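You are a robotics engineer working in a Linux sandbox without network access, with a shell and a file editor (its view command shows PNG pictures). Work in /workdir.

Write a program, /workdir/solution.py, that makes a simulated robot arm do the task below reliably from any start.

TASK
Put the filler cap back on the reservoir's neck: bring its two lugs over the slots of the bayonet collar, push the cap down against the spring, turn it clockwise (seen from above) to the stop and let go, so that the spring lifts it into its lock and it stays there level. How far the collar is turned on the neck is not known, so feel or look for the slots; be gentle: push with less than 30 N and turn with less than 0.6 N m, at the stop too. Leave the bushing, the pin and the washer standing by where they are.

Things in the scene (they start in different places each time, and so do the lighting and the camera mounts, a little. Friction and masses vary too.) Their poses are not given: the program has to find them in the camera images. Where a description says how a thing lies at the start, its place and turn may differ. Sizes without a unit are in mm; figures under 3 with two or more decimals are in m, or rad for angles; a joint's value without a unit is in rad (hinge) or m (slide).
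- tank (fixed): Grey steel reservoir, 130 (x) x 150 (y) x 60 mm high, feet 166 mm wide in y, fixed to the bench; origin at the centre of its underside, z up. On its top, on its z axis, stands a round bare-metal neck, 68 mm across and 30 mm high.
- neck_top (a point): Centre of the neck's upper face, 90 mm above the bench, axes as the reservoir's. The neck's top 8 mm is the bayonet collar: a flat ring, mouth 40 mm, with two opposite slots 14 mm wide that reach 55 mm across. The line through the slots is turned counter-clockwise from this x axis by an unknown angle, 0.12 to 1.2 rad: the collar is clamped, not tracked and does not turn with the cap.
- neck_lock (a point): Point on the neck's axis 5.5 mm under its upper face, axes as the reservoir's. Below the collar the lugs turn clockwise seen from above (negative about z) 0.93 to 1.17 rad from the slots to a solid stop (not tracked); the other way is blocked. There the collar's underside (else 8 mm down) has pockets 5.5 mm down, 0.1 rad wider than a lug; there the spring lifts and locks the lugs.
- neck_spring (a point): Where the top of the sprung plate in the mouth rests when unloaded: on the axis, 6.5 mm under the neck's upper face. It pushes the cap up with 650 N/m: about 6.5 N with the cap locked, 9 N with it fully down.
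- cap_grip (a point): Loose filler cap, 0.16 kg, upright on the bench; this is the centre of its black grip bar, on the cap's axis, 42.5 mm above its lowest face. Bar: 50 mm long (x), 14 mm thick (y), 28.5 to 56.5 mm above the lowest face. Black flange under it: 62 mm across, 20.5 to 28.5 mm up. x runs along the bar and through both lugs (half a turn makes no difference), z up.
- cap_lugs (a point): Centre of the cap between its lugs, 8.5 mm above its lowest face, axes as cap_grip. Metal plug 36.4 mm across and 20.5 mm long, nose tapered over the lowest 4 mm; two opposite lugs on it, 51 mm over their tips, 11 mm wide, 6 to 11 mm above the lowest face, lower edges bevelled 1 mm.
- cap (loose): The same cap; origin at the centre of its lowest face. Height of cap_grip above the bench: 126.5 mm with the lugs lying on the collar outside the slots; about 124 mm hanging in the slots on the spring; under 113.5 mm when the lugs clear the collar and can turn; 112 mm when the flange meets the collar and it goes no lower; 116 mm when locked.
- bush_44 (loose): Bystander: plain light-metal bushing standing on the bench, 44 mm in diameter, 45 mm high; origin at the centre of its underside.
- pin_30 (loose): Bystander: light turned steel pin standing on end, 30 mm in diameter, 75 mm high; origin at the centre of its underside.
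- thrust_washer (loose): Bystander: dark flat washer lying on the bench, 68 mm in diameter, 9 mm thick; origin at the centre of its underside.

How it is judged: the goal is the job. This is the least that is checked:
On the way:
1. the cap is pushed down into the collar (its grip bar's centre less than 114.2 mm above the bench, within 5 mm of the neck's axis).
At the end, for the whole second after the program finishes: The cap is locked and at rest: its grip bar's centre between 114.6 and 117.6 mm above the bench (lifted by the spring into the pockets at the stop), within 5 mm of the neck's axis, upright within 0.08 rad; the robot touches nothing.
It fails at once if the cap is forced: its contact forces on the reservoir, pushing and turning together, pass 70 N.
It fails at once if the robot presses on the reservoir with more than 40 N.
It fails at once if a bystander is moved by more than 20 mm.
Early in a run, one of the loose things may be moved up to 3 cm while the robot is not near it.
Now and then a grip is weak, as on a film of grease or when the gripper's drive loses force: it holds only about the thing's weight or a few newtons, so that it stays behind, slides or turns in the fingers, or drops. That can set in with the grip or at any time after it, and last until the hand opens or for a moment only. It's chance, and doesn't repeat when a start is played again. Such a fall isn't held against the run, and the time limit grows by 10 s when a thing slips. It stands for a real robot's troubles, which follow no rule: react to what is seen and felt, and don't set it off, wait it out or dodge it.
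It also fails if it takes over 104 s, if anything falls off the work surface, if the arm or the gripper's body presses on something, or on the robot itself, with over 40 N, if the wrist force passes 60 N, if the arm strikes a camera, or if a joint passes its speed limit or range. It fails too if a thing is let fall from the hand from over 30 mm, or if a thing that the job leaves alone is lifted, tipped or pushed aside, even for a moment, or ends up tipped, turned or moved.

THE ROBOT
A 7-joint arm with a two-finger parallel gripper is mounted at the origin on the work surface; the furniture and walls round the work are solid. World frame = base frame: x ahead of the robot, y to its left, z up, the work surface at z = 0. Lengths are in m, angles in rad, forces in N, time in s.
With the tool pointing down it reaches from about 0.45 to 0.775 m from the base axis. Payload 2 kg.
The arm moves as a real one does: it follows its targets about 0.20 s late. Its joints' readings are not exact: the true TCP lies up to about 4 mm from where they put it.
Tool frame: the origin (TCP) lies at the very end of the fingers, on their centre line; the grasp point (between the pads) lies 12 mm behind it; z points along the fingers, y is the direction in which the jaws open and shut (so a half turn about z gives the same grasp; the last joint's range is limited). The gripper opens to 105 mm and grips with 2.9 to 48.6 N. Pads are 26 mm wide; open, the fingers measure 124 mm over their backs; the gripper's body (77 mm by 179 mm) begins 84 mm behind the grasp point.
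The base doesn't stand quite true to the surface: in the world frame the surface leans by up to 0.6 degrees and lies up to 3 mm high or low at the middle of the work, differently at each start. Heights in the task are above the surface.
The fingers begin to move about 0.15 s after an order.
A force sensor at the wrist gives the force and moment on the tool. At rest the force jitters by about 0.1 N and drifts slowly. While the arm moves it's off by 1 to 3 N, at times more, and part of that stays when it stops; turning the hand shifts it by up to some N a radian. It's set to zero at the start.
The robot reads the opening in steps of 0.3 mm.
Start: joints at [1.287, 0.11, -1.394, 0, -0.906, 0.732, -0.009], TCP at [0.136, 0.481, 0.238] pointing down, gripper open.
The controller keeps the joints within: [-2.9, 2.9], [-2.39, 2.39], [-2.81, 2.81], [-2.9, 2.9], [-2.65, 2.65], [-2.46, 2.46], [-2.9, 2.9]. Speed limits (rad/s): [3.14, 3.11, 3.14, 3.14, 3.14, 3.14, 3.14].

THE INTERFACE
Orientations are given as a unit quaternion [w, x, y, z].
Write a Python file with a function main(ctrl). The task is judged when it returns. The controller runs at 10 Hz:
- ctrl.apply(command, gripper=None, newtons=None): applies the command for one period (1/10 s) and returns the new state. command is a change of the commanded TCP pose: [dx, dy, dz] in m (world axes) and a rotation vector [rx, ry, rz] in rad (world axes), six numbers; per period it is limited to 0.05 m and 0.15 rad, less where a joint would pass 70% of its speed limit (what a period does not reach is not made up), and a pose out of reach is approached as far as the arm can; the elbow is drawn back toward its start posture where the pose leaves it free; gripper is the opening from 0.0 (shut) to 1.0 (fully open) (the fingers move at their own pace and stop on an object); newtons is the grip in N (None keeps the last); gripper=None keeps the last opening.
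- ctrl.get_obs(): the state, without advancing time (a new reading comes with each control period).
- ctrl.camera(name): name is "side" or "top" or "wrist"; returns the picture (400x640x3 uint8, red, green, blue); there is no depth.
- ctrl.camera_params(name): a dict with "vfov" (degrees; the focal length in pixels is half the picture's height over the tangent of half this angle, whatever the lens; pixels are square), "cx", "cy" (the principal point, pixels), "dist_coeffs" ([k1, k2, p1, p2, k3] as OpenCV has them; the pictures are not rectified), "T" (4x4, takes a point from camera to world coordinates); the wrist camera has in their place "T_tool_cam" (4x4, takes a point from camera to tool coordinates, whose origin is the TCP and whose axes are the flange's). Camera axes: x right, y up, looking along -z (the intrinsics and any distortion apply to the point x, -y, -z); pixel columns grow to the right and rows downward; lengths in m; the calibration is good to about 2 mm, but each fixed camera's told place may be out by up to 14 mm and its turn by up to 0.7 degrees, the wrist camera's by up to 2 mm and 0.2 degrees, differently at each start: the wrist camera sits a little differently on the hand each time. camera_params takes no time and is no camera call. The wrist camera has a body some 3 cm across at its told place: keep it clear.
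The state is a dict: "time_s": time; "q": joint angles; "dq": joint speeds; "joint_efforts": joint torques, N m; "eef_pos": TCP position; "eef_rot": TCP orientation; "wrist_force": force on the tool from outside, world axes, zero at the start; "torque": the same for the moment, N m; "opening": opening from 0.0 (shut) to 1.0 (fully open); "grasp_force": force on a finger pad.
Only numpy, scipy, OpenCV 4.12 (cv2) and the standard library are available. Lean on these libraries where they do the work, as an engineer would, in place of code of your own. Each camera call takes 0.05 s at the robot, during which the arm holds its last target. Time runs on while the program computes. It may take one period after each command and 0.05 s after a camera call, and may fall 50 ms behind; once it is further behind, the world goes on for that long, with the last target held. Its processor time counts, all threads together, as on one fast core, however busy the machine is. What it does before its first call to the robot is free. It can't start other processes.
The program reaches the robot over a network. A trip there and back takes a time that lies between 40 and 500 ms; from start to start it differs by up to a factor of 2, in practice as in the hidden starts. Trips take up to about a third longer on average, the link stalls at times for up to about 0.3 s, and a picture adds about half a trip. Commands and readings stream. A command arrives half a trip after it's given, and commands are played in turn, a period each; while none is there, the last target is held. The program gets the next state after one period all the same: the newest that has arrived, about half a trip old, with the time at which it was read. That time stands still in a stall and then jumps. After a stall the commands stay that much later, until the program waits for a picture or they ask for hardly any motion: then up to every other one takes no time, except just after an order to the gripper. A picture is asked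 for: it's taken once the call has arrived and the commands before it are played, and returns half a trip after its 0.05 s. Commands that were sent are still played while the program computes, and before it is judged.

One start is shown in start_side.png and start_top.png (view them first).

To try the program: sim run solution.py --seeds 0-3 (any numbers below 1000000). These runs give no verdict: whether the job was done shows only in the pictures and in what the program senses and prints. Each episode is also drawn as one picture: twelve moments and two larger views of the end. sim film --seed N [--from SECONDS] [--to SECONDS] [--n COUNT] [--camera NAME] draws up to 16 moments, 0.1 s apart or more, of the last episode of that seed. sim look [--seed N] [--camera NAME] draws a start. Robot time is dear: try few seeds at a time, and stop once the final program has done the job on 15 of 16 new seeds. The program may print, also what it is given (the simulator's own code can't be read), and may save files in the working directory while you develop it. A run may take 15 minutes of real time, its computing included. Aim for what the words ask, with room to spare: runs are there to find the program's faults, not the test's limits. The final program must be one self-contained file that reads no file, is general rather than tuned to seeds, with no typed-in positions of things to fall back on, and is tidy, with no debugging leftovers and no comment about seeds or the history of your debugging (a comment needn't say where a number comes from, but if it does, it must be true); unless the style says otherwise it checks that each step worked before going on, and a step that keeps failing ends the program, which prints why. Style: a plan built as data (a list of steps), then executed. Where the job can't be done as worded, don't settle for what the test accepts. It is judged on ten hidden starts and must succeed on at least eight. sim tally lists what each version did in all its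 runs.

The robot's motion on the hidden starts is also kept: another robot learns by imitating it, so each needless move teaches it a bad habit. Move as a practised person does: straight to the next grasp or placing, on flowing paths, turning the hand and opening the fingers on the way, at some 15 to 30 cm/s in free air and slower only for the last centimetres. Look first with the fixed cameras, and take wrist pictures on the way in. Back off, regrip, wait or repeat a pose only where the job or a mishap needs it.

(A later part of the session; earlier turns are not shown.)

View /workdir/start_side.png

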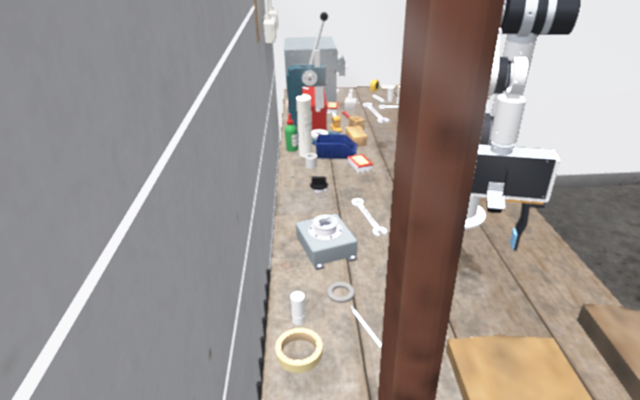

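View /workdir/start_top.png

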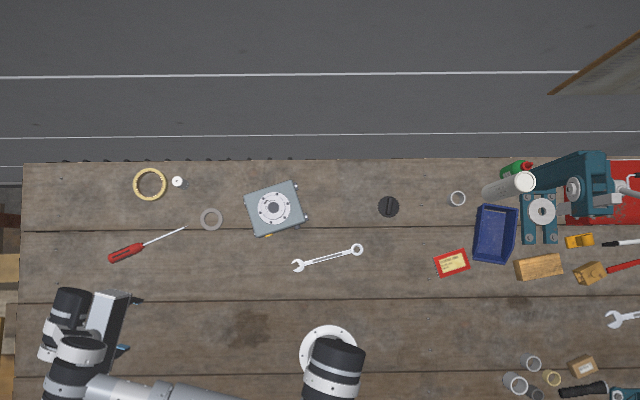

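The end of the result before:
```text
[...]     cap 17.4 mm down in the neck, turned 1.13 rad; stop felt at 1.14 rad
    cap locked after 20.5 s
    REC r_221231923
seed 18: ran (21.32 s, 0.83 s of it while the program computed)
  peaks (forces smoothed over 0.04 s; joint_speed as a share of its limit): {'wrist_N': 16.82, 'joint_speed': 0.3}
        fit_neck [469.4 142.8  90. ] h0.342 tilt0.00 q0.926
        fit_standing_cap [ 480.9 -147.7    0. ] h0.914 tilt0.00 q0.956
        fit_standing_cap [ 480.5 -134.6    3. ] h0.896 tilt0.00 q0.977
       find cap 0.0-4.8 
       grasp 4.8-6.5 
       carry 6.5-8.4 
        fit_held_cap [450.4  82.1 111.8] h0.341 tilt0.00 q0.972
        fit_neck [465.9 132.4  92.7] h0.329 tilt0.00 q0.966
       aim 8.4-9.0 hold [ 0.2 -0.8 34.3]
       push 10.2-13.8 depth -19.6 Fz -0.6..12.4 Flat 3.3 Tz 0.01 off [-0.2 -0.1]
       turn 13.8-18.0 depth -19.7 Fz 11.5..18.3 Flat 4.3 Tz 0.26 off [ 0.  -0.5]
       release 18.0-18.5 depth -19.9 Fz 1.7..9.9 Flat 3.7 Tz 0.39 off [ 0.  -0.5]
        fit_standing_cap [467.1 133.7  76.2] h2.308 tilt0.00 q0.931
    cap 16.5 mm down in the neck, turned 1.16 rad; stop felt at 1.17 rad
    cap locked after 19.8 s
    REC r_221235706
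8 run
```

```bash
cd /workdir && cat solution.py && ls pics | tail -30 && sim tally
```

```text
"""Put the filler cap back on the reservoir's bayonet neck.

The top camera finds the cap and the neck roughly, the wrist camera finds them
exactly on the way in, and the wrist force guides the push and the turn.
The job is the list PLAN at the end of this file.
"""
from collections import Counter, namedtuple

import cv2
import numpy as np
from scipy.interpolate import BPoly
from scipy.optimize import least_squares
from scipy.spatial.transform import Rotation, Slerp

cv2.setNumThreads(1)

MM = 1e-3
PERIOD = 0.1
X, Y, UP = np.eye(3)

# The parts: heights above the bench or above the cap's lowest face.
NECK_TOP = 0.090
FLANGE_CENTRE = 0.0245
FLANGE_TOP = 0.0285
BAR_CENTRE = 0.0425
BAR_THICKNESS = 0.014
FLANGE_WIDTH = 0.062
RIB_PITCH = 2 * np.pi / 24

WALL_LIMIT = 0.608      # the hand stays short of this x: the wall behind the bench is at about 0.62


def pose(position, rotation=None):
    T = np.eye(4)
    T[:3, 3] = position
    if rotation is not None:
        T[:3, :3] = rotation.as_matrix()
    return T


def rotation_of(T):
    return Rotation.from_matrix(T[:3, :3])


def about(axis, angle):
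    return Rotation.from_rotvec(angle * axis)


def shifted(T, offset):
    return pose(offset) @ T


def turned(T, rotation, pivot):
    return pose(pivot, rotation) @ pose(-pivot) @ T


def point(T, local):
    return T[:3, 3] + T[:3, :3] @ local


def heading(T):
    return np.arctan2(T[1, 0], T[0, 0])


def tilt(T):
    """How far the z axis leans from upright, and toward which heading."""
    return np.arctan2(length(T[:2, 2]), T[2, 2]), np.arctan2(T[1, 2], T[0, 2])


def nearest(angle, wanted):
    """The angle that is the same, give or take half turns, and closest to the wanted one."""
    return angle + np.pi * np.round((wanted - angle) / np.pi)


# ---------------------------------------------------------------- seeing

class View:
    """A picture, where it was taken from, and which of its pixels show the scene."""

    def __init__(self, image, params, T):
        self.image = image.astype(np.float32)
        self.grey = cv2.transform(self.image, np.full((1, 3), 1 / 3))
        # With brown made lighter, the black cap stands out from the wood even where it glares.
        self.warm = self.grey + np.maximum(self.image[..., 0] - self.image[..., 2], 0)
        self.free = np.ones(self.grey.shape, np.uint8)
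        self.focal = image.shape[0] / 2 / np.tan(np.radians(params["vfov"]) / 2)
        self.K = np.array([[self.focal, 0, params["cx"]], [0, self.focal, params["cy"]], [0, 0, 1]])
        self.dist = np.asarray(params["dist_coeffs"], float)
        self.axes, self.eye = T[:3, :3] * [1, -1, -1], T[:3, 3]

    def project(self, points):
        local = (np.reshape(points, (-1, 3)) - self.eye) @ self.axes
        return cv2.projectPoints(local, np.zeros(3), np.zeros(3), self.K, self.dist)[0].reshape(-1, 2)

    def rays(self, pixels):
        xy = cv2.undistortPoints(pixels.astype(float).reshape(-1, 1, 2), self.K, self.dist).reshape(-1, 2)
        rays = np.c_[xy, np.ones(len(xy))] @ self.axes.T
        return rays / np.linalg.norm(rays, axis=1, keepdims=True)

    def pixel_size(self, at):
        return (at - self.eye) @ self.axes[:, 2] / self.focal

    def hide(self, points):
        """Ignore whatever lies within the outline of these points."""
        cv2.fillConvexPoly(self.free, cv2.convexHull(np.round(self.project(points)).astype(np.int32)), 0)

    def plan_view(self, centre, half, cell):
        """The level plane through centre as seen from above: colours, visibility, x and y."""
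        grid = cell * np.arange(-round(half / cell), round(half / cell) + 1)
        corner = centre + [grid[0], grid[0], 0] - self.eye
        to_camera = self.axes.T @ np.c_[cell * X, cell * Y, corner]
        maps = cv2.initUndistortRectifyMap(self.K, self.dist, np.linalg.inv(to_camera), np.eye(3),
                                           (len(grid), len(grid)), cv2.CV_32FC1)
        colours = cv2.remap(self.image, *maps, cv2.INTER_LINEAR, borderMode=cv2.BORDER_REPLICATE)
        seen = cv2.remap(self.free, *maps, cv2.INTER_NEAREST).astype(np.float32)
        return colours, seen, *np.meshgrid(centre[0] + grid, centre[1] + grid)


class Patch:
    """The pixels that look at a ball round one part, to compare a model of the part with."""

    def __init__(self, view, picture, centre, radius, stride=1):
        self.eye = view.eye
        radius += 4 * view.pixel_size(centre)
        self.sharpness = np.float32(1.5 * MM / view.pixel_size(centre))
        middle, reach = view.project(centre)[0][::-1], 1.4 * radius / view.pixel_size(centre)
        low = np.clip(middle - reach, 0, np.subtract(view.grey.shape, 2)).astype(int)
        high = np.clip(middle + reach, low + 2, view.grey.shape).astype(int)
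        box = np.s_[low[0]:high[0]:stride, low[1]:high[1]:stride]
        rows, cols = np.mgrid[box]
        rays = view.rays(np.c_[cols.ravel(), rows.ravel()])
        near = np.linalg.norm(np.cross(rays, centre - view.eye), axis=1) < radius
        self.mask = near.reshape(rows.shape) & (view.free[box] > 0)
        self.rays = np.ascontiguousarray(rays[self.mask.ravel()].T, np.float32)
        self.grey = picture[box][self.mask]

    def sight_lines(self, T):
        """In the part's frame, in mm: each pixel's line passes (x, y) = p + z * s at height z."""
        eye = (T[:3, :3].T @ (self.eye - T[:3, 3]) / MM).astype(np.float32)
        d = T[:3, :3].T.astype(np.float32) @ self.rays
        s = d[:2] / np.where(np.abs(d[2]) < 1e-3, 1e-3, d[2])
        return eye[:2, None] - eye[2] * s, s

    def inside(self, distance):
        """Share of each pixel that lies inside an outline, from its distance to it."""
        return 0.5 - 0.5 * np.tanh(distance * self.sharpness)

    def backdrop(self, body, darkest):
        """What would be seen without the part: its surroundings, continued inward."""
        grey, known = np.zeros((2,) + self.mask.shape, np.float32)
        grey[self.mask], known[self.mask] = self.grey, (body < 0.02) & (self.grey > darkest)
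        known = cv2.erode(known, np.ones((3, 3)))

        def spread(a):
            return cv2.GaussianBlur(a, (0, 0), 1.5) + 0.01 * cv2.GaussianBlur(a, (0, 0), 6) + 1e-5 * a.mean()
        return (spread(grey * known) / (spread(known) + 1e-12))[self.mask]


def length(p):
    return np.sqrt(p[0] * p[0] + p[1] * p[1])


def off_rectangle(p, x, y):
    return np.maximum(np.abs(p[0]) - x, np.abs(p[1]) - y)


def off_cylinder(p, s, low, high, radius):
    z = np.clip(-(p[0] * s[0] + p[1] * s[1]) / (s[0] * s[0] + s[1] * s[1] + 1e-9), low, high)
    return length(p + z * s) - radius


def off_bar(p, s, low, high, x, y, corner):
    """An upright prism on a rectangle with rounded corners."""
    mid, sweep = p + (low + high) / 2 * s, s * (high - low) / 2
    across = np.array([s[1], -s[0]]) / (length(s) + 1e-9)
    distance = -np.inf
    for nx, ny in ((1, 0), (0, 1), (0.707, 0.707), (0.707, -0.707), across):
        reach = (x - corner) * abs(nx) + (y - corner) * abs(ny) + corner + np.abs(nx * sweep[0] + ny * sweep[1])
        distance = np.maximum(distance, np.abs(nx * mid[0] + ny * mid[1]) - reach)
    return distance


def neck_faces(patch, T, bolt_angle):
    """The neck's outline, then its faces; T is on its top, x along the slots. Sizes in mm."""
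    p, s = patch.sight_lines(T)
    inside = patch.inside

    def opening(q):
        return np.minimum(length(q) - 20, off_rectangle(q, 27.5, 7))
    at_top = opening(p)
    at_underside = np.maximum(at_top, opening(p - 8 * s))
    at_floor = np.maximum(at_underside, length(p - 27.1 * s) - 27.6)
    plate_top = inside(np.maximum(at_top, length(p - 7.2 * s) - 15.7))
    plate = inside(np.maximum(at_top, off_cylinder(p, s, -10.4, -7.2, 15.7)))
    through = inside(at_underside)
    slot_walls, bore_walls = (inside(at_top) - through) * (1 - plate), (through - inside(at_floor)) * (1 - plate)
    top = inside(length(p) - 33.1)
    chamfer = np.maximum(top, inside(length(p - s) - 34))
    collar = np.maximum(top, inside(off_cylinder(p, s, -7.8, -1, 34)))
    neck = np.maximum(collar, inside(off_cylinder(p, s, -27.4, 0, 31.3)))
    foot_top = np.maximum(neck, inside(length(p - 27.4 * s) - 46.5))
    body = np.maximum(neck, inside(off_cylinder(p, s, -30, -27.4, 46.5)))
    q = p - 25.2 * s
    along = 41 * np.arcsin(np.sin(3 * (np.arctan2(q[1], q[0]) - np.float32(bolt_angle)))) / 3
    bolts = (1 - neck) * inside(length((length(q) - 41, along)) - 4)
    side = neck - top
    return np.array([body, top, plate, plate_top, slot_walls, bore_walls, chamfer - top, collar - top,
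                     side, side * p[0] / 34, side * p[1] / 34, body - foot_top, bolts])


def cap_faces(patch, T):
    """The cap's outline, then its faces; T is on its lowest face. Sizes in mm."""
    p, s = patch.sight_lines(T)
    inside = patch.inside
    bar = inside(off_bar(p, s, 28.5, 54.3, 24.6, 6.8, 3))
    bar_top = inside(off_rectangle(p + 55.5 * s, 23.5, 5.5))
    q = p + 24.5 * s
    angle = RIB_PITCH * np.round(np.arctan2(q[1], q[0]) / RIB_PITCH)
    rib = off_cylinder(p - 30.2 * np.array([np.cos(angle), np.sin(angle)]), s, 22.2, 26.8, 1.8)
    disc = off_cylinder(p, s, 22.2, 26.8, 30.7)
    body = np.maximum(bar, inside(np.minimum(disc, rib)))
    rim = (inside(disc) - inside(length(p + 28.5 * s) - 29.6)) * (1 - bar)
    q = q * body / 31
    return np.array([body, bar - bar_top + 0.75 * rim, bar_top, q[0], q[1]])


def fallen_cap_faces(patch, T):
    """The cap's outline from any side, and what is seen of its bright plug. Sizes in mm."""
    p, s = patch.sight_lines(T)
    black = patch.inside(np.minimum(off_bar(p, s, 28.5, 56, 24.6, 6.8, 3), off_cylinder(p, s, 21.5, 27.5, 31)))
    plug = patch.inside(np.minimum(off_cylinder(p, s, 2, 18.5, 18), off_bar(p, s, 6, 11, 25.5, 5.5, 0)))
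    plug_behind = T[:3, 2] @ patch.rays < 0
    return np.array([np.maximum(black, plug), plug * (1 - plug_behind * black)])


class Match:
    """Fits a model's parameters x (mm and 0.01 rad) to a patch. Each face's shade is left free."""

    def __init__(self, patch, faces, count, noise, black=False):
        self.patch, self.faces, self.noise = patch, faces, noise
        self.x = np.zeros(count)
        self.weight = np.ones_like(patch.grey)
        # Until the model lies on a black part, nothing black counts as backdrop.
        dark, light = np.percentile(patch.grey, [12, 80])
        self.darkest = min(1.35 * dark + 8, (dark + light) / 2) if black else 0
        self.backdrop = patch.backdrop(faces(self.x)[0], self.darkest)

    def misfit(self, x):
        faces = self.faces(x)
        A, b = faces * self.weight, (self.patch.grey - self.backdrop * (1 - faces[0])) * self.weight
        shades = np.linalg.solve((A @ A.T).astype(float) + 0.3 * np.eye(len(A)), A @ b)
        return (b - shades.astype(np.float32) @ A) / self.noise

    def cost(self, x):
        return np.sum(self.misfit(x) ** 2)

    def scan(self, index, values):
        tries = np.tile(self.x, (len(values), 1))
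        tries[:, index] = values
        self.weight = np.ones_like(self.weight)
        self.x = min(tries, key=self.cost)

    def refine(self, spread, rounds=3):
        """Improve the parameters whose spread (how far they may lie from zero) is not zero."""
        free = np.flatnonzero(spread)
        spread = np.asarray(spread, float)[free]

        def residuals(v):
            self.x[free] = v
            return np.r_[self.misfit(self.x), v / spread]

        def jacobian(v):
            base = residuals(v)
            return np.array([residuals(v + step) - base for step in 0.1 * np.eye(len(v))]).T / 0.1
        self.x[free] = least_squares(residuals, self.x[free], jacobian, method="lm", max_nfev=rounds, ftol=1e-3).x
        self.focus()
        self.backdrop = self.patch.backdrop(self.faces(self.x)[0], self.darkest)
        self.darkest = 0
        self.weight = np.ones_like(self.weight)
        self.weight = 1 / np.sqrt(1 + self.misfit(self.x) ** 2)

    def focus(self):
        """Make the model's edges about as sharp as the picture's."""
        def cost(sharpness):
            self.patch.sharpness = sharpness
            return self.cost(self.x)
        self.patch.sharpness = min(self.patch.sharpness * np.float32([0.8, 1, 1.25]), key=cost)

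    def quality(self):
        """Share of the picture's variation, on and next to the part, that the model explains."""
        near = self.faces(self.x)[0] > 1e-4
        if near.sum() < 100:
            return 0.0
        error = self.noise * self.misfit(self.x) / self.weight
        return 1 - np.mean(error[near] ** 2) / (np.var(self.patch.grey[near]) + 1)


Found = namedtuple("Found", "pose quality")
ANY = 1e3


def fit_neck(view, centre, height_spread):
    patch = Patch(view, view.grey, centre - 0.018 * UP, 0.052)
    if len(patch.grey) < 300:
        return Found(pose(centre), 0.0)

    def place(x):
        return pose(centre + x[:3] * MM, about(UP, x[3] / 100))
    match = Match(patch, lambda x: neck_faces(patch, place(x), (x[4] - x[3]) / 100), 5, noise=20)
    match.scan(4, np.arange(0, 105, 13))
    match.refine([ANY, ANY, 0, 0, ANY])
    match.scan(3, np.arange(-90, 224, 16))
    for _ in range(2):
        match.refine([ANY, ANY, height_spread, ANY, ANY])
    return Found(place(match.x), match.quality())


def fit_standing_cap(view, centre, height_spread):
    patch = Patch(view, view.warm, centre + 0.03 * UP, 0.042)
    if len(patch.grey) < 300:
        return Found(pose(centre), 0.0)

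    def place(x):
        return pose(centre + x[:3] * MM, about(UP, x[3] / 100))
    match = Match(patch, lambda x: cap_faces(patch, place(x)), 4, noise=6, black=True)
    match.refine([ANY, ANY, 0, 0])
    match.scan(3, np.arange(6) / 6 * 100 * RIB_PITCH)
    for _ in range(2):
        match.refine([ANY, ANY, height_spread, ANY])
        match.scan(3, match.x[3] + np.arange(12) * 100 * RIB_PITCH)
    match.refine([ANY, ANY, height_spread, ANY])
    return Found(place(match.x), match.quality())


def fit_fallen_cap(view, middle):
    """The cap in any attitude, near the given point; tried from each of the ways it can lie."""
    patch = Patch(view, view.warm, middle, 0.058, stride=2)
    if len(patch.grey) < 300:
        return Found(pose(middle), 0.0)

    def place(x):
        return pose(middle + x[:3] * MM, Rotation.from_euler("ZYZ", x[3:] / 100)) @ pose(-0.032 * UP)

    def faces(x):
        return fallen_cap_faces(patch, place(x))
    fits, sharpness = [], patch.sharpness
    for lean in (20, 90, 125, 175, 230, 290):
        patch.sharpness = sharpness / 5
        match = Match(patch, faces, 6, noise=30, black=True)
        tries = [np.array([0, 0, 0, toward, lean, roll], float)
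                 for toward in np.arange(0, 628, 52) for roll in np.arange(0, 314, 79)]
        match.x = min(tries, key=match.cost)
        for share, height_spread in ((0.25, 0), (0.5, 1), (1, ANY)):
            patch.sharpness = share * sharpness
            match.refine([ANY, ANY, height_spread, ANY, ANY, ANY], rounds=8)
< truncated lines 356-688 >
...= sorted([0, TANK_TOP, NECK_TOP + IN_SLOTS], key=lambda level: abs(level - around[2]))
    fits, spots = [], []
    for level in levels:
        spot = spot_cap(view, around, 0.15, 0.0015, level)
        if level == 0 or length(spot - job.neck[:3, 3]) < TANK_REACH:
            cap = fit_standing_cap(view, spot, 5)
            if abs(cap.pose[2, 3] - level) > 0.006:
                cap = fit_standing_cap(view, cap.pose[:3, 3], 5)
            if cap.quality > 0.9:
                return cap.pose
            fits.append(cap)
            spots.append(spot)
    for spot in sorted(spots, key=lambda spot: spot[2])[:2]:
        cap = fit_fallen_cap(view, spot + 0.03 * UP)
        if tilt(cap.pose)[0] > FALLEN:
            fits.append(cap)
            if cap.quality > 0.9:
                break
    cap = max(fits, key=lambda found: found.quality)
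    if cap.quality < 0.8:
        raise Mishap("no cap is to be seen under the hand")
    return cap.pose


def find_cap(job):
    """Come in over the cap, setting the fingers, and find it exactly; from nearer, if it lies far off."""
    arm = job.arm
    for _ in range(2):
        wanted = easiest_heading(job)
        expected = upright(job.cap, wanted)
        goal = grasp_pose(expected)[0] @ pose([0.025, 0, -0.09])
        start, end = arm.target[:3, 3], goal[:3, 3]
        via = np.r_[start[:2], max(start[2], end[2])]
        if length(end - start) > 0.2:
            middle = (start + end)[:2] / 2
            via = np.r_[0.45 * middle / length(middle), max(via[2], NECK_TOP + 0.13)]
        arm.move(goal, [via], opening=BAR_THICKNESS + JAWS_CLEAR)
        job.cap = cap_in_view(job, arm.wrist_view())
        if not cap_fallen(job):
            job.cap = upright(job.cap, 0.85 * easiest_heading(job) + 0.15 * heading(expected))
        if np.linalg.norm(job.cap[:3, 3] - expected[:3, 3]) < 0.075:
            return


def stand_up(job):
    """Pinch a fallen cap across its flange, and tip it back onto its nose on the free bench."""
    arm = job.arm
    flange, facing = point(job.cap, FLANGE_CENTRE * UP), about(UP, nearest(tilt(job.cap)[1], 0.4))
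    hand = leaned_from_wall(pose(flange - 0.009 * UP, facing * about(Y, np.pi)), flange)
    creep = 0.05 if length(job.from_neck()) < TANK_REACH + 0.05 else 0.015
    arm.move(hand @ pose(-creep * UP), [point(hand, -0.1 * UP), point(hand, -0.07 * UP)], speed=0.2, gentle=0.01,
             opening=FLANGE_WIDTH + 0.018)
    if not arm.feel_way(hand) and arm.pose[2, 3] > hand[2, 3] + 0.008:
        raise Mishap("something is in the way beside the fallen cap")
    job.hold = np.linalg.inv(job.cap) @ arm.target
    close_fingers(job, FLANGE_WIDTH)
    put_down(job)
    find_cap(job)
    if cap_fallen(job):
        raise Mishap("the cap still lies on its side", Recovery(None, "stand cap up"))


def grasp(job):
    """Come down along the fingers and close them on the bar."""
    hand, job.hold = grasp_pose(job.cap)
    if job.arm.opening < BAR_THICKNESS + JAWS_CLEAR / 2:
        raise Mishap("the fingers are not open")
    job.arm.move(hand, [point(hand, -0.06 * UP), point(hand, -0.04 * UP)], speed=0.2, gentle=0.01)
    close_fingers(job, BAR_THICKNESS)


def carry(job):
    """Lift the cap and bring it beside the mouth, turned to the slots, where the camera sees both."""
    arm = job.arm
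    side = 1 if job.from_neck()[1] > 0.02 else -1
    goal = shifted(job.neck, 0.055 * side * Y - 0.02 * job.neck[:3, 0] + 0.022 * UP) @ job.hold
    start = arm.target[:3, 3]
    rise = max(goal[2, 3] - start[2], 0) * UP
    arm.move(goal, [start + rise / 2, start + rise], speed=0.24, watch=job.check_held)


def aim(job):
    """Measure the cap in the hand and the neck in one picture, so that the camera's errors cancel."""
    arm = job.arm
    view = arm.wrist_view()
    job.check_held()
    cap = fit_held_cap(view, job.cap)
    if cap.quality > 0.75:
        job.hold, job.unloaded = np.linalg.inv(cap.pose) @ arm.pose, arm.wrench
    if cap.quality <= 0.75 or tilt(cap.pose)[0] > FALLEN or job.hold[2, 3] > BAR_CENTRE + 0.006:
        raise Mishap("the cap has slid or swung in the fingers", Recovery(put_down, "find cap"))
    view.hide([point(cap.pose, 1.08 * corner) for corner in CAP_HULL])
    neck = fit_neck(view, spot_neck(view, job.neck[:3, 3], 0.045, 0.001), 4)
    if neck.quality > 0.6:
        job.neck = upright(neck.pose, SLOT_MIDRANGE)
    if neck.quality < 0.85:
        raise Mishap("the neck is not seen clearly")
    job.neck_seen_close = True


def lower(job):
    """Bring the cap's nose just over the mouth."""
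    arm = job.arm
    goal = shifted(job.neck, 0.002 * UP) @ job.hold
    arm.move(goal, [np.r_[goal[:2, 3], max(arm.target[2, 3], goal[2, 3] + 0.02)]], speed=0.15, gentle=0.008,
             watch=job.check_held)


def give_way(force):
    """A sideways step that yields to the sideways force."""
    size = length(force)
    return np.r_[force[:2], 0] / max(size, 1e-6) * np.clip(0.05 * (size - 1.5), 0, 0.4) * MM


def push(job):
    """Push the cap down until its flange meets the collar.

    The target keeps only a little under the newest reading; that bounds the force
    however late the readings come.
    """
    arm = job.arm
    deepest = FULLY_DOWN - (job.hold[2, 3] - FLANGE_TOP) - 0.006    # should it slide up in the fingers
    before, end = 0.0, arm.time + 10
    while True:
        job.check_held()
        force, _ = job.load()
        if job.depth() > -0.001 and arm.velocity[2] < -0.003 and np.linalg.norm(force) < 2.5:
            job.unloaded = (job.unloaded + arm.wrench) / 2      # the sensor's zero shifts as the arm moves
        stuck = arm.fresh and arm.velocity[2] > -0.0012
        if force[2] > (12 if stuck or force[2] > before + 3 else 18):
            break
        if job.depth() < deepest or arm.time > end:
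            raise Mishap("the collar is not felt")
        before = force[2]
        lead = np.interp(job.depth(), [FULLY_DOWN + 0.004, FULLY_DOWN + 0.009], [0.003, 0.0048])
        down = np.clip(arm.target[2, 3] - (arm.pose[2, 3] - lead), 0.0002 * stuck, 0.0013)
        arm.step(shifted(arm.target, give_way(force) * arm.fresh - down * UP))
    if job.depth() > FULLY_DOWN + 0.004:
        raise Mishap(f"the cap jams {(job.depth() - FULLY_DOWN) / MM:.0f} mm short of fully down")


def turn(job):
    """Turn clockwise, with the flange just touching, until the stop is felt."""
    arm = job.arm
    shut = arm.opening
    axis = np.linalg.inv(job.hold)[:3, 3] * [1, 0, 1]       # the fingers have centred the bar
    arm.step(shifted(arm.target, (arm.pose[2, 3] - arm.target[2, 3]) * UP))
    rate, end = 0.0, arm.time + 8
    while True:
        job.check_held()
        force, torque = job.load()
        prised = (arm.opening - shut) / PAD_WIDTH
        reached, ordered = job.twist(job.cap), job.twist(job.in_hand(arm.target))
        friction = 0.2 + 0.02 * max(force[2] - 10, 0)
        if reached - prised > EARLIEST_STOP - 0.1 and torque > (0.2 if prised > 0.03 else friction):
            job.stop = reached - prised
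            return
        if prised > 0.08:
            raise Mishap(f"the cap turns in the fingers after {reached - prised:.2f} rad, at {torque:.2f} N m")
        if reached > LATEST_STOP + 0.15 or arm.time > end:
            raise Mishap("no stop is felt")
        # Briskly up to where the stop can be, then only a little ahead of the newest reading.
        room = max(min(reached + 0.3, EARLIEST_STOP - 0.04), reached + 0.07) - ordered
        rate = np.clip(room, 0, min(rate + 0.02, 0.08, 0.02 + 0.4 * max(room - 0.04, 0)))
        # Keep pressing with a little more than the spring's force; follow the cap if it slides.
        rise = min(0.03 * (force[2] - 10.5), 0.4) * MM if force[2] > 6.5 else -0.5 * MM
        if arm.pose[2, 3] - arm.target[2, 3] > 0.003:
            rise = max(rise, 0)
        target = turned(arm.target, about(UP, -rate), point(arm.target, axis))
        arm.step(shifted(target, (give_way(force) + rise * UP) * arm.fresh))


def release(job):
    """Stop turning and let go, so that the spring lifts the lugs into their pockets."""
    arm = job.arm
    cap = job.in_hand(arm.target)
    arm.step(turned(arm.target, about(UP, job.twist(cap) - job.stop - 0.02), cap[:3, 3]))
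    open_fingers(job)


def check_lock(job):
    """Draw the hand back and see that the cap stays at the stop, at the height of the lock."""
    arm = job.arm
    arm.move(arm.target @ pose([0.01, 0, -0.07]), [point(arm.target, -0.05 * UP)], speed=0.2)
    view = arm.wrist_view()
    cap = fit_standing_cap(view, spot_cap(view, job.neck[:3, 3], 0.02, 0.001, job.neck[2, 3] + LOCKED), 5)
    height, twist = cap.pose[2, 3] - job.neck[2, 3], job.twist(cap.pose)
    print(f"cap {-height / MM:.1f} mm down in the neck, turned {twist:.2f} rad; stop felt at {job.stop:.2f} rad")
    if cap.quality < 0.8 or not -0.0018 < height - LOCKED < 0.004 or twist < job.stop - 0.13:
        raise Mishap("the cap is not locked")


# ---------------------------------------------------------------- remedies

def stand_back(job):
    """Clear the top camera's view."""
    arm = job.arm
    arm.move(job.home, [np.r_[arm.target[:2, 3], job.home[2, 3]]] * 2)
    arm.settle()


def back_off(job):
    """Open the fingers and draw them up."""
    open_fingers(job)
    job.arm.move(shifted(job.arm.target, 0.05 * UP), speed=0.15)


def unload_spring(job):
    """Rise until the spring no longer pushes on the hand, so that it cannot fling the cap out."""
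    arm = job.arm
    arm.step(arm.pose)
    for _ in range(25):
        job.check_held()
        if job.load()[0][2] < 3:
            return
        arm.step(shifted(arm.target, 0.0006 * UP))


def let_go(job):
    unload_spring(job)
    open_fingers(job)


def lift_out(job):
    """Draw a jammed cap out of the mouth; if it holds fast, leave it there."""
    arm = job.arm
    unload_spring(job)
    if not arm.feel_way(shifted(arm.target, max(0.003 - job.depth(), 0.003) * UP)):
        raise Mishap("the cap does not come out", PICK_UP_AGAIN)
    job.check_held()


def put_down(job):
    """Set the cap on the bench beside the reservoir, as nearly upright as the hand can lean."""
    arm = job.arm
    cap = job.in_hand(arm.target)
    lean, toward = tilt(cap)
    attitude = rotation_of(cap)
    if lean > FALLEN:
        away = 1.1      # tipping it back from this heading leans the hand away from wall and reservoir
        attitude = about(UP, away) * about(Y, -min(lean, 0.65)) * about(UP, -toward) * attitude
    place = np.array([min(job.neck[0, 3] + 0.02, 0.49), job.neck[1, 3] - TANK_REACH - 0.065, 0])
    place[2] = job.neck[2, 3] - NECK_TOP - attitude.apply(CAP_HULL)[:, 2].min()
    goal = pose(place, attitude) @ job.hold
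    start, over = arm.target[:3, 3], shifted(goal, 0.025 * UP)
    height = max(start[2], NECK_TOP + 0.08)
    arm.move(shifted(arm.target, (height - start[2]) * UP), speed=0.2, watch=job.check_held)
    arm.move(over, [np.r_[over[:2, 3], height]] * 2, speed=0.2, watch=job.check_held)
    arm.feel_way(shifted(goal, -0.002 * UP))
    open_fingers(job)
    arm.move(arm.target @ pose(-0.06 * UP), speed=0.15)
    job.cap = pose(place * [1, 1, 0], about(UP, heading(cap)))


# ---------------------------------------------------------------- the plan

def cap_fallen(job):
    return tilt(job.cap)[0] > FALLEN


def cap_outside_neck(job):
    return not job.cap_in_neck()


# After a mishap the recovery's remedy is run, and the plan goes on from the step it names.
Recovery = namedtuple("Recovery", "remedy resume")
Step = namedtuple("Step", "name action recovery only_if", defaults=[None])
PICK_UP_AGAIN = Recovery(open_fingers, "find cap")
TRIES = 4

PLAN = [
    Step("survey", survey, Recovery(None, "survey")),
    Step("find cap", find_cap, Recovery(stand_back, "survey")),
    Step("stand cap up", stand_up, Recovery(back_off, "find cap"), only_if=cap_fallen),
    Step("grasp", grasp, PICK_UP_AGAIN),
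    Step("carry", carry, Recovery(None, "carry"), only_if=cap_outside_neck),
    Step("aim", aim, Recovery(None, "carry"), only_if=cap_outside_neck),
    Step("lower", lower, Recovery(lift_out, "carry"), only_if=cap_outside_neck),
    Step("push", push, Recovery(lift_out, "carry")),
    Step("turn", turn, Recovery(let_go, "find cap")),
    Step("release", release, Recovery(None, "release")),
    Step("check lock", check_lock, Recovery(None, "find cap")),
]


def main(ctrl):
    job = Job(ctrl)
    names = [step.name for step in PLAN]
    failures = Counter()
    index, recovery = 0, None
    while index < len(PLAN):
        step = PLAN[index]
        try:
            if recovery:
                if recovery.remedy:
                    recovery.remedy(job)
                index, recovery = names.index(recovery.resume), None
            else:
                if not step.only_if or step.only_if(job):
                    step.action(job)
                index += 1
        except Mishap as mishap:
            print(f"{job.arm.time:.1f} s, {step.name}: {mishap}")
            failures[step.name] += 1
            if failures[step.name] >= TRIES:
                print(f"giving up: '{step.name}' failed {TRIES} times")
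                return
            recovery = mishap.recovery or step.recovery
    print(f"cap locked after {job.arm.time:.1f} s")
film_20_6.png
film_20_7.png
film_24_3.png
film_24_4.png
film_24_5.png
film_24_7.png
film_28_10.png
film_28_3.png
film_28_8.png
film_28_9.png
film_31_11.png
film_31_3.png
film_31_9.png
film_39_10.png
film_39_12.png
film_39_13.png
film_39_14.png
film_39_15.png
film_39_16.png
film_39_17.png
film_39_18.png
look_1.png
look_2.png
look_3.png
look_4.png
look_5.png
look_6.png
look_7.png
part_0_3.png
part_1_11.png
version 1, probe0.py: 8 runs, on seeds 0-7; peak wrist force 0 N, highest fall 0 mm, largest shift of a thing to be left alone 0 mm
version 2, probe1.py: 3 runs, on seeds 0-2; peak wrist force 1 N, highest fall 0 mm, largest shift of a thing to be left alone 0 mm
version 3, dev.py: 1 runs, on seeds 1; peak wrist force 40 N, highest fall 0 mm, largest shift of a thing to be left alone 0 mm
version 4, dev.py: 2 runs, on seeds 1-2; peak wrist force 21 N, highest fall 0 mm, largest shift of a thing to be left alone 0 mm
version 5, dev.py: 6 runs, on seeds 0,3-7; peak wrist force 20 N, highest fall 0 mm, largest shift of a thing to be left alone 0 mm
version 6, devdrop.py: 4 runs, on seeds 3-5,7; peak wrist force 19 N, highest fall 55 mm, largest shift of a thing to be left alone 0 mm
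version 7, devdrop.py: 4 runs, on seeds 3,8-10; peak wrist force 64 N, highest fall 53 mm, largest shift of a thing to be left alone 0 mm
version 8, devdrop.py: 3 runs, on seeds 3,9,11; peak wrist force 19 N, highest fall 53 mm, largest shift of a thing to be left alone 0 mm
version 9, dev.py: 8 runs, on seeds 10,12-18; peak wrist force 18 N, highest fall 0 mm, largest shift of a thing to be left alone 0 mm
The program as it stands hasn't run.
```

```bash
cd /workdir && sed -n 354,692p solution.py
```

View /workdir/pics/film_39_12.png

```text
            patch.sharpness = share * sharpness
            match.refine([ANY, ANY, height_spread, ANY, ANY, ANY], rounds=8)
            match.scan(5, match.x[5] + np.arange(0, 314, 26))
        fits.append(Found(place(match.x), match.quality()))
    return max(fits, key=lambda found: found.quality)


def fit_held_cap(view, expected):
    """Between the pads the cap can shift along its bar and its axis, and swing about the jaws' line."""
    patch = Patch(view, view.warm, point(expected, 0.025 * UP), 0.05)

    def place(x):
        return expected @ turned(pose(x[:3] * MM), about(Y, x[3] / 100), BAR_CENTRE * UP)
    match = Match(patch, lambda x: cap_faces(patch, place(x)), 4, noise=15, black=True)
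    match.scan(0, np.arange(-15, 16, 2.5))
    match.scan(1, np.arange(-3, 4))
    for _ in range(2):
        match.refine([ANY, ANY, ANY, 0], rounds=6)
    level = Found(place(match.x), match.quality())
    match.refine([ANY, ANY, ANY, ANY], rounds=4)
    return Found(place(match.x), match.quality()) if abs(match.x[3]) > 6 else level


def ring_mean(image, seen, inner, outer, cell):
    n = int(outer / cell) + 1
    r = cell * np.hypot(*np.mgrid[-n:n + 1, -n:n + 1])
    kernel = ((r >= inner) & (r < outer)).astype(np.float32)
    return cv2.filter2D(image * seen, -1, kernel) / (cv2.filter2D(seen, -1, kernel) + 1)


def best_spot(score, allowed, x, y, z):
    k = np.where(allowed, score, -np.inf).argmax()
    return np.array([x.flat[k], y.flat[k], z])


def spot_neck(view, around, half, cell):
    """A dark plate in a bright ring, on a colourless ground."""
    colours, seen, x, y = view.plan_view(np.r_[around[:2], NECK_TOP - 0.007], half + 0.05, cell)
    grey = colours.mean(axis=2)
    score = ring_mean(grey, seen, 0.022, 0.034, cell) - ring_mean(grey, seen, 0, 0.013, cell)
    score -= 2 * ring_mean(np.abs(colours[..., 0] - colours[..., 2]), seen, 0, 0.05, cell)
    near = off_rectangle((x - around[0], y - around[1]), half, half) < 0
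    return best_spot(score, near & (seen > 0), x, y, NECK_TOP)


def spot_cap(view, around, half, cell, level=0.0):
    """A black disc on a lighter ground."""
    colours, seen, x, y = view.plan_view(np.r_[around[:2], level + FLANGE_TOP], half + 0.045, cell)
    light = np.log(colours.max(axis=2) + np.abs(colours[..., 0] - colours[..., 2]) + 20)
    score = ring_mean(light, seen, 0.034, 0.044, cell) - ring_mean(light, seen, 0, 0.029, cell)
    near = off_rectangle((x - around[0], y - around[1]), half, half) < 0
    return best_spot(score, near & (seen > 0) & (x < WALL_LIMIT - 0.025), x, y, level)


# ---------------------------------------------------------------- moving

FULL_OPENING = 0.105
SENSOR = -0.205 * UP    # the force sensor, in the tool frame

# Corners of the gripper's body and of the wrist camera, in the tool frame.
HAND = np.array([[x, y, z] for x in (-0.0385, 0.0385) for y in (-0.0895, 0.0895) for z in (-0.096, -0.18)]
                + [[-0.1, y, z] for y in (-0.017, 0.017) for z in (-0.16, -0.195)])

# The two parts of a finger, as (distance outward from its pad, z in the tool frame).
FINGER = (((-0.003, 0), (0.009, 0), (-0.003, -0.03), (0.014, -0.03)),
          ((-0.003, -0.03), (0.014, -0.03), (0.025, -0.05), (0.03, -0.08), (-0.003, -0.08)))


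class Mishap(Exception):
    """A step did not work. It may name another recovery than the step's usual one."""

    def __init__(self, message, recovery=None):
        super().__init__(message)
        self.recovery = recovery


def past_wall_limit(T):
    return max(0.0, (HAND @ T[0, :3]).max() + T[0, 3] - WALL_LIMIT)


def clear_of_wall(T):
    return shifted(T, -past_wall_limit(T) * X)


def leaned_from_wall(hand, pivot):
    """The hand, leaning back about the pivot as far as the wall demands."""
    for lean in np.arange(0, 0.5, 0.01):
        leaned = shifted(turned(hand, about(Y, -lean), pivot), 0.018 * lean * UP)
        if not past_wall_limit(leaned):
            break
    return leaned


def path(start, goal, via, speed, gentle):
    """Poses, one a period, along a curve that bends toward the via points and round the robot's base.

    The hand has done its turning before the end; the last `gentle` metres are slow.
    """
    knots = np.array([start[:3, 3], *via, goal[:3, 3]])
    polar = np.c_[length(knots.T), np.arctan2(knots[:, 1], knots[:, 0]), knots[:, 2]]
    curve = BPoly(polar[:, None], [0, 1])
    # Headings of the camera's side of the hand: it never swings past the base, where the wrist's range ends.
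    headings = [np.arctan2(-T[1, 0], -T[0, 0]) for T in (start, goal)]
    lean = Slerp([0, 1], Rotation.concatenate([about(UP, -h) * rotation_of(T) for h, T in zip(headings, (start, goal))]))

    def sample(u):
        r, azimuth, z = curve(u).T
        share = np.minimum(u / 0.85, 1)
        share = np.minimum(share ** 2 * (3 - 2 * share), 1)
        turns = about(UP, np.interp(share, [0, 1], headings)[:, None]) * lean(share)
        return np.c_[r * np.cos(azimuth), r * np.sin(azimuth), z], turns
    u = np.linspace(0, 1, 201)
    points, turns = sample(u)
    turning = (turns[1:] * turns[:-1].inv()).as_rotvec() * [0.6, 0.6, 0.22]     # counted as metres of travel
    ds = np.linalg.norm(np.c_[np.diff(points, axis=0), turning], axis=1) + 1e-9
    done = np.cumsum(ds) - ds / 2
    left = ds.sum() - done
    v = np.minimum(speed, np.sqrt(np.minimum.reduce([1.2 * done, 0.8 * left,
                                                     0.04 ** 2 + 0.8 * np.maximum(left - gentle, 0)])))
    t = np.r_[0, np.cumsum(ds / v)]
    times = np.linspace(0, t[-1], int(np.ceil(t[-1] / PERIOD)) + 1)[1:]
    points, turns = sample(np.interp(times, t, u))
    return [clear_of_wall(pose(p, turns[i])) for i, p in enumerate(points)]


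class Arm:
    """The robot: its commanded pose (target), its newest readings, and its cameras."""

    def __init__(self, ctrl):
        self.ctrl = ctrl
        self.read(ctrl.get_obs())
        self.target = self.pose
        self.fresh, self.velocity = True, np.zeros(3)
        self.bracket_row = None

    def read(self, obs):
        self.time = obs["time_s"]
        self.pose = pose(obs["eef_pos"], Rotation.from_quat(obs["eef_rot"], scalar_first=True))
        self.wrench = np.r_[obs["wrist_force"], obs["torque"]]
        self.opening = obs["opening"] * FULL_OPENING
        self.grip = obs["grasp_force"]

    def step(self, target, opening=None, newtons=None):
        turn = (rotation_of(target) * rotation_of(self.target).inv()).as_rotvec()
        time, position = self.time, self.pose[:3, 3]
        self.read(self.ctrl.apply(np.r_[target[:3, 3] - self.target[:3, 3], turn],
                                  gripper=opening and opening / FULL_OPENING, newtons=newtons))
        self.target = target
        self.fresh = self.time > time + 0.02
        self.velocity = (self.pose[:3, 3] - position) / max(self.time - time, 0.02)

    def move(self, goal, via=(), speed=0.28, gentle=0.0, opening=None, watch=None):
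        at_start = self.wrench[:3]
        for target in path(self.target, goal, via, speed, gentle):
            self.step(target, opening)
            opening = None
            if np.linalg.norm(self.wrench[:3] - at_start) > 18:
                self.step(self.pose)
                raise Mishap("the hand ran into something")
            if watch:
                watch()

    def feel_way(self, goal):
        """Creep to the goal where something may be in the way; tells whether it was reached untouched."""
        self.settle()
        at_start = self.wrench[:3]
        for target in path(self.target, goal, (), 0.009, 0):
            self.step(target)
            if np.linalg.norm(self.wrench[:3] - at_start) > 5:
                self.step(self.pose)
                return False
        return True

    def wait(self, condition, seconds):
        """Hold still until a new reading meets the condition; tells whether one did in time."""
        end = self.time + seconds
        while self.time < end:
            self.step(self.target)
            if self.fresh and condition():
                return True
        return False

    def settle(self):
        def arrived():
            error = np.linalg.inv(self.target) @ self.pose
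            return np.linalg.norm(error[:3, 3]) < 0.003 and rotation_of(error).magnitude() < 0.01
        if not self.wait(arrived, 1.5):
            self.target = self.pose

    def top_view(self):
        params = self.ctrl.camera_params("top")
        return View(self.ctrl.camera("top"), params, params["T"])

    def wrist_view(self):
        self.settle()
        image, params = self.ctrl.camera("wrist"), self.ctrl.camera_params("wrist")
        self.read(self.ctrl.get_obs())
        view = View(image, params, self.pose @ params["T_tool_cam"])
        if self.bracket_row is None:
            # The hand's white bracket fills the picture's lower middle, from a row that varies with the mount.
            profile = np.median(view.grey[223:287, 290:330], axis=1)
            self.bracket_row = 222 + np.argmax(profile[4:] - profile[:-4])
        view.free[self.bracket_row:, 222:388] = 0
        view.free[self.bracket_row + 88:] = 0
        for side in (-1, 1):
            for part in FINGER:
                view.hide([point(self.pose, [x, side * (self.opening / 2 + y), z])
                           for x in (-0.013, 0.013) for y, z in part])
        return view


# ---------------------------------------------------------------- the job

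SURVEY_CENTRE, SURVEY_HALF = np.array([0.55, 0.0]), 0.36    # the bench within reach, ahead of the robot
SLOT_MIDRANGE = 0.66
TANK_TOP = 0.060
TANK_REACH = 0.12       # from the neck's axis, beyond the reservoir's corners
CAP_WEIGHT = 1.6
TIP_GAP = 0.005         # between the finger tips and the flange
JAWS_CLEAR = 0.026      # how much wider than the thing held the fingers open
PAD_WIDTH = 0.026
FALLEN = 0.2            # a cap that leans more than this is not taken by its bar
GRIP = 12               # holds the push, yet the bar prises the pads apart at about 0.4 N m

# Height of the cap's lowest face, from the neck's top.
IN_SLOTS, LOCKED, FULLY_DOWN = -0.0085, -0.0165, -0.0205
EARLIEST_STOP, LATEST_STOP = 0.93, 1.17

# Points on the cap that it can rest on: nose, flange, lugs and bar.
CAP_HULL = MM * np.array(
    [[r * np.cos(a), r * np.sin(a), z] for a in np.linspace(0, 2 * np.pi, 24)
     for r, z in ((15, 0), (18.2, 4), (31.5, 21), (31.5, 28))]
    + [[i * x, j * y, z] for i in (-1, 1) for j in (-1, 1) for x, y, z in ((25.5, 5.5, 6), (25, 7, 56.5))])


class Job:
    """What is known so far. Poses of the cap are of its lowest face, with x toward the wrist camera."""

    def __init__(self, ctrl):
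        self.arm = Arm(ctrl)
        self.home = self.arm.pose
        self.neck = None        # its top, x along the slots
        self.neck_seen_close = False
        self.cap = None         # where it was last known to be
        self.hold = None        # the hand's pose in the cap's frame
        self.width = BAR_THICKNESS      # of the part gripped last
        self.unloaded = None    # the wrist's reading with the cap hanging free
        self.stop = None        # how far from the slots the stop was felt

    def in_hand(self, hand):
        return hand @ np.linalg.inv(self.hold)

    def depth(self):
        return self.in_hand(self.arm.pose)[2, 3] - self.neck[2, 3]

    def twist(self, cap):
        """How far the cap is turned clockwise from the slots."""
        return nearest(heading(self.neck) - heading(cap), 0.5)

    def load(self):
        """Force on the held cap, and the torque on it about its axis."""
        wrench = self.arm.wrench - self.unloaded
        lever = point(self.arm.pose, SENSOR) - self.in_hand(self.arm.pose)[:3, 3]
        return wrench[:3], wrench[5] + np.cross(lever, wrench[:3])[2]

    def from_neck(self):
        return self.cap[:3, 3] - self.neck[:3, 3]

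    def cap_in_neck(self):
        offset = self.from_neck()
        return self.neck_seen_close and length(offset) < 0.008 and offset[2] < IN_SLOTS + 0.0015

    def check_held(self):
        if self.arm.opening < self.width - 0.004:
            self.cap = pose(self.cap[:3, 3], about(UP, heading(self.cap)))
            self.cap[2, 3] = TANK_TOP if length(self.from_neck()) < TANK_REACH else 0
            raise Mishap("the cap slipped out of the fingers", PICK_UP_AGAIN)
        self.cap = self.in_hand(self.arm.pose)


def upright(T, wanted_heading):
    return pose(T[:3, 3], about(UP, nearest(heading(T), wanted_heading)))


def grasp_pose(cap):
    """The hand's pose for taking the bar, and its pose in the cap's frame once the bar is gripped."""
    bar = point(cap, BAR_CENTRE * UP)
    hand = leaned_from_wall(cap @ pose((FLANGE_TOP + TIP_GAP) * UP, about(Y, np.pi)), bar)
    jaws = hand[:3, 1]
    squared_by_pads = turned(cap, Rotation.align_vectors(UP - jaws[2] * jaws, UP)[0], bar)
    return hand, np.linalg.inv(squared_by_pads) @ hand


def easiest_heading(job):
    """The heading to take the bar by, as nearly as it allows: little turning, within the wrist's range."""
    if job.cap_in_neck():
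        return heading(job.neck) - 0.5
    return np.clip(heading(job.neck), 0.1, np.arctan2(job.cap[1, 3], job.cap[0, 3]) + 0.8)


def close_fingers(job, width):
    arm = job.arm
    job.width, job.unloaded = width, arm.wrench - np.r_[CAP_WEIGHT * UP, 0, 0, 0]
    arm.step(arm.target, opening=0.0, newtons=GRIP)
    if not arm.wait(lambda: arm.grip > 0.7 * GRIP and abs(arm.opening - width) < 0.004, 1.5):
        raise Mishap(f"no firm grip (opening {arm.opening / MM:.1f} mm, {arm.grip:.1f} N)")


def open_fingers(job):
    arm = job.arm
    arm.step(arm.target, opening=job.width + JAWS_CLEAR)
    if not arm.wait(lambda: arm.opening > job.width + 0.006, 1.5):
        raise Mishap("the fingers do not open")


def survey(job):
    """Find the neck, its slots and the cap roughly, with the top camera."""
    view = job.arm.top_view()
    if not job.neck_seen_close:
        neck = fit_neck(view, spot_neck(view, SURVEY_CENTRE, SURVEY_HALF, 0.003), 0)
        if neck.quality < 0.6:
            raise Mishap("the neck is not to be seen")
        job.neck = upright(neck.pose, SLOT_MIDRANGE)
    cap = fit_standing_cap(view, spot_cap(view, SURVEY_CENTRE, SURVEY_HALF, 0.003), 0)
    if cap.quality < 0.4:
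        raise Mishap("the cap is not to be seen")
    job.cap = cap.pose
    if length(job.from_neck()) < TANK_REACH:
        job.cap[2, 3] = TANK_TOP


def cap_in_view(job, view):
    """The cap's pose: standing on the bench, the reservoir or the neck, or else fallen over."""
    around = job.cap[:3, 3]
    levels = sorted([0, TANK_TOP, NECK_TOP + IN_SLOTS], key=lambda level: abs(level - around[2]))
    fits, spots = [], []
    for level in levels:
        spot = spot_cap(view, around, 0.15, 0.0015, level)
        if level == 0 or length(spot - job.neck[:3, 3]) < TANK_REACH:
```

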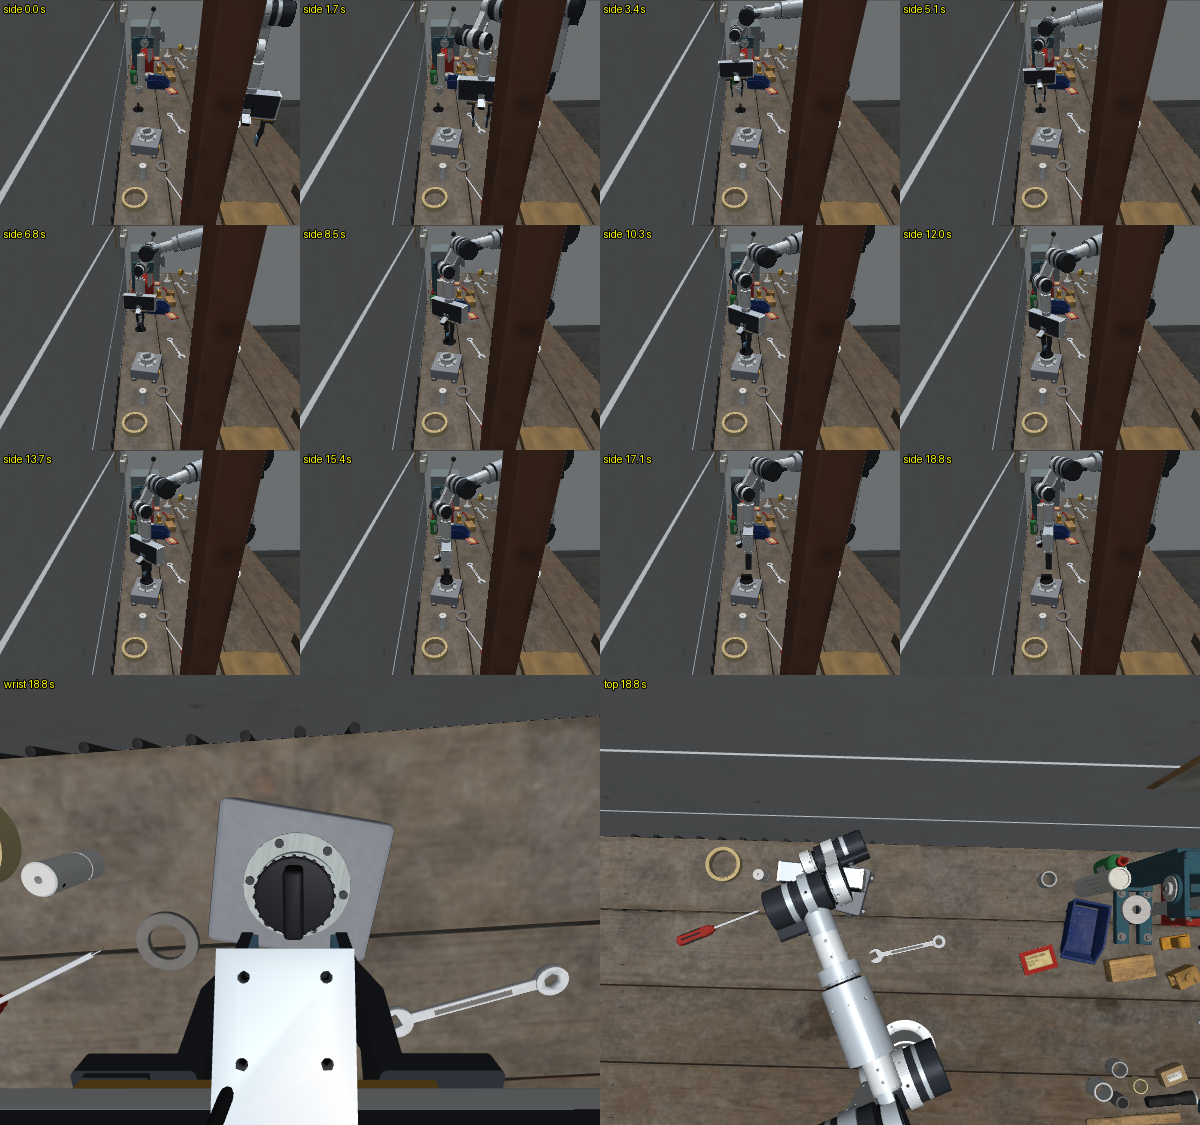

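```bash
cd /workdir && cat rec.py lg.py off.py; ls -lt d/r_* | head -12; ls -t /tmp/bash_jobs.$UID/*/stdout | head -20 | xargs grep -l "mm down in the neck" | head -3 | xargs grep -E "seed|r_|mm down"
```

```text

import pickle as _pk, time as _tm, traceback as _tb
_main = main
_EV=[]
class _Rec:
    def __init__(s,c): s.c=c; s.L=[]; s.P=[]; s.o=c.get_obs()
    def apply(s,cmd,gripper=None,newtons=None):
        o=s.c.apply(cmd,gripper=gripper,newtons=newtons); s.L.append((np.array(cmd),gripper,newtons,o)); return o
    def get_obs(s): return s.c.get_obs()
    def camera_params(s,n): return s.c.camera_params(n)
    def camera(s,n):
        im=s.c.camera(n); s.P.append((n,im,s.c.camera_params(n),s.c.get_obs(),len(s.L))); return im
def _wf(f):
    def g(*a,**k):
        r=f(*a,**k); T=r.pose
        print('   ',f.__name__,(T[:3,3]*1e3).round(1),'h%.3f tilt%.2f q%.3f'%(heading(T)%np.pi,np.arccos(min(1,T[2,2])),r.quality)); return r
    return g
for _n in [n for n in list(globals()) if n.startswith('fit_')]: globals()[_n]=_wf(globals()[_n])
def main(ctrl):
    r=_Rec(ctrl)
    def wrap(s):
        def g(job):
            i=len(r.L); t=job.arm.time
            try: return s.action(job)
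            finally:
                _EV.append((s.name,i,len(r.L),{k:np.array(v) for k,v in vars(job).items() if k!='arm' and v is not None}))
                m=''
                if s.name=='aim': m='hold %s'%(job.hold[:3,3]*1e3).round(1)
                if s.name in('push','turn','release') and len(r.L)>i:
                    W=np.array([np.r_[l[3]['wrist_force'],l[3]['torque']] for l in r.L[i:]])-job.unloaded
                    m='depth %.1f Fz %.1f..%.1f Flat %.1f Tz %.2f off %s'%(job.depth()*1e3,W[:,2].min(),W[:,2].max(),np.hypot(W[:,0],W[:,1]).max(),abs(W[:,5]).max(),(job.in_hand(job.arm.target)[:2,3]*1e3-job.neck[:2,3]*1e3).round(1))
                if m or s.name in('grasp','find cap','carry'): print('  ',s.name,'%.1f-%.1f'%(t,job.arm.time),m)
        return s._replace(action=g)
    PLAN[:]=[wrap(s) for s in PLAN]
    try: _main(r)
    except Exception: print(_tb.format_exc())
    finally:
        name='r_%d'%(_tm.time()*1000%1e9); print('REC',name)
        _pk.dump(dict(L=r.L,P=r.P,o=r.o,EV=_EV),open('/workdir/d/%s.pkl'%name,'wb'))
import pickle,sys
exec(open('part_a.py').read())
np.set_printoptions(suppress=True,linewidth=170)
d=pickle.load(open('d/%s.pkl'%sys.argv[1],'rb'))
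tool=lambda o: pose(o["eef_pos"], Rotation.from_quat(o["eef_rot"], scalar_first=True))
T=tool(d['o']); TT=[]
for c,*_ in d['L']: T=pose(T[:3,3]+c[:3],Rotation.from_rotvec(c[3:])*rotation_of(T)); TT.append(T)
for name,i,j,J in d['EV']:
    if name.split()[0] not in sys.argv[2:]: continue
    for k in range(i,j):
        o=d['L'][k][3]; H=np.linalg.inv(J['hold']) if 'hold' in J else np.eye(4); a,b=TT[k]@H,tool(o)@H; n=J['neck']; w=np.r_[o['wrist_force'],o['torque']]-J.get('unloaded',0)
        print(name[:5],'%.2f'%o['time_s'],((a-n)[:3,3]*1e3).round(1),((b-n)[:3,3]*1e3).round(2),'%.3f %.3f'%(heading(n)-heading(a),heading(n)-heading(b)),w[:3].round(1),'%.2f o%.1f g%.1f'%(w[5],o['opening']*105,o['grasp_force']),d['L'][k][1:3] if d['L'][k][1:3]!=(None,None) else '')
import pickle,sys,time
exec(open('part_a.py').read())
np.set_printoptions(precision=2,suppress=True,linewidth=160)
SH=[]
_q=Match.quality
def q(self):
    p=self.patch; r=self.noise*self.misfit(self.x)/self.weight
    a=np.zeros(p.mask.shape,'f4');c=a.copy(); a[p.mask]=p.grey; c[p.mask]=128+4*r
    SH.append(np.vstack([cv2.resize(i,(310,310)) for i in (255*(a/255)**.6,c)]).clip(0,255).astype('u1')); return _q(self)
Match.quality=q
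def save():
    S=SH+[SH[0]*0]*(-len(SH)%6); cv2.imwrite('d/o.png',np.vstack([np.hstack(S[i:i+6]) for i in range(0,len(S),6)]))
def tool(o): return pose(o["eef_pos"], Rotation.from_quat(o["eef_rot"], scalar_first=True))
def wv(im,p,o):
    T=tool(o); v=View(im,p,T@p['T_tool_cam']); col=np.median(v.grey[:,290:330],axis=1); e=225+np.argmax(col[227:287]-col[223:283]);v.free[e-3:,220:390]=0; v.free[345:]=0
    g=o['opening']*.105/2
    for sg in (-1,1):
        for o_ in (((-.003,0),(.009,0),(-.003,-.03),(.014,-.03)),((-.003,-.03),(.014,-.03),(-.003,-.08),(.025,-.05),(.03,-.08))): v.hide([point(T,np.array([x,sg*(g+y),z])) for x in (-.013,.013) for y,z in o_])
    return v
def pr(tag,f,*a): print(tag,f.pose[:3,3]*1e3,round(heading(f.pose)%np.pi,3),round(f.quality,3),*a)
-rw-r--r-- 1 agent agent 3195954 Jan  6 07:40 d/r_221235706.pkl
-rw-r--r-- 1 agent agent 3201498 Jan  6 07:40 d/r_221231923.pkl
-rw-r--r-- 1 agent agent 3199650 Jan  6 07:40 d/r_221230101.pkl
-rw-r--r-- 1 agent agent 3191642 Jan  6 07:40 d/r_221225321.pkl
-rw-r--r-- 1 agent agent 3207042 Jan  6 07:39 d/r_221195443.pkl
-rw-r--r-- 1 agent agent 3189178 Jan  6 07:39 d/r_221191572.pkl
-rw-r--r-- 1 agent agent 3191026 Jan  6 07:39 d/r_221190287.pkl
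-rw-r--r-- 1 agent agent 3181786 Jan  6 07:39 d/r_221188414.pkl
-rw-r--r-- 1 agent agent 5757646 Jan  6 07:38 d/r_221094737.pkl
-rw-r--r-- 1 agent agent 4897949 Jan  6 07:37 d/r_221066486.pkl
-rw-r--r-- 1 agent agent 4765832 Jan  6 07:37 d/r_221028725.pkl
-rw-r--r-- 1 agent agent 7116247 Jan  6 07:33 d/r_220798163.pkl
```

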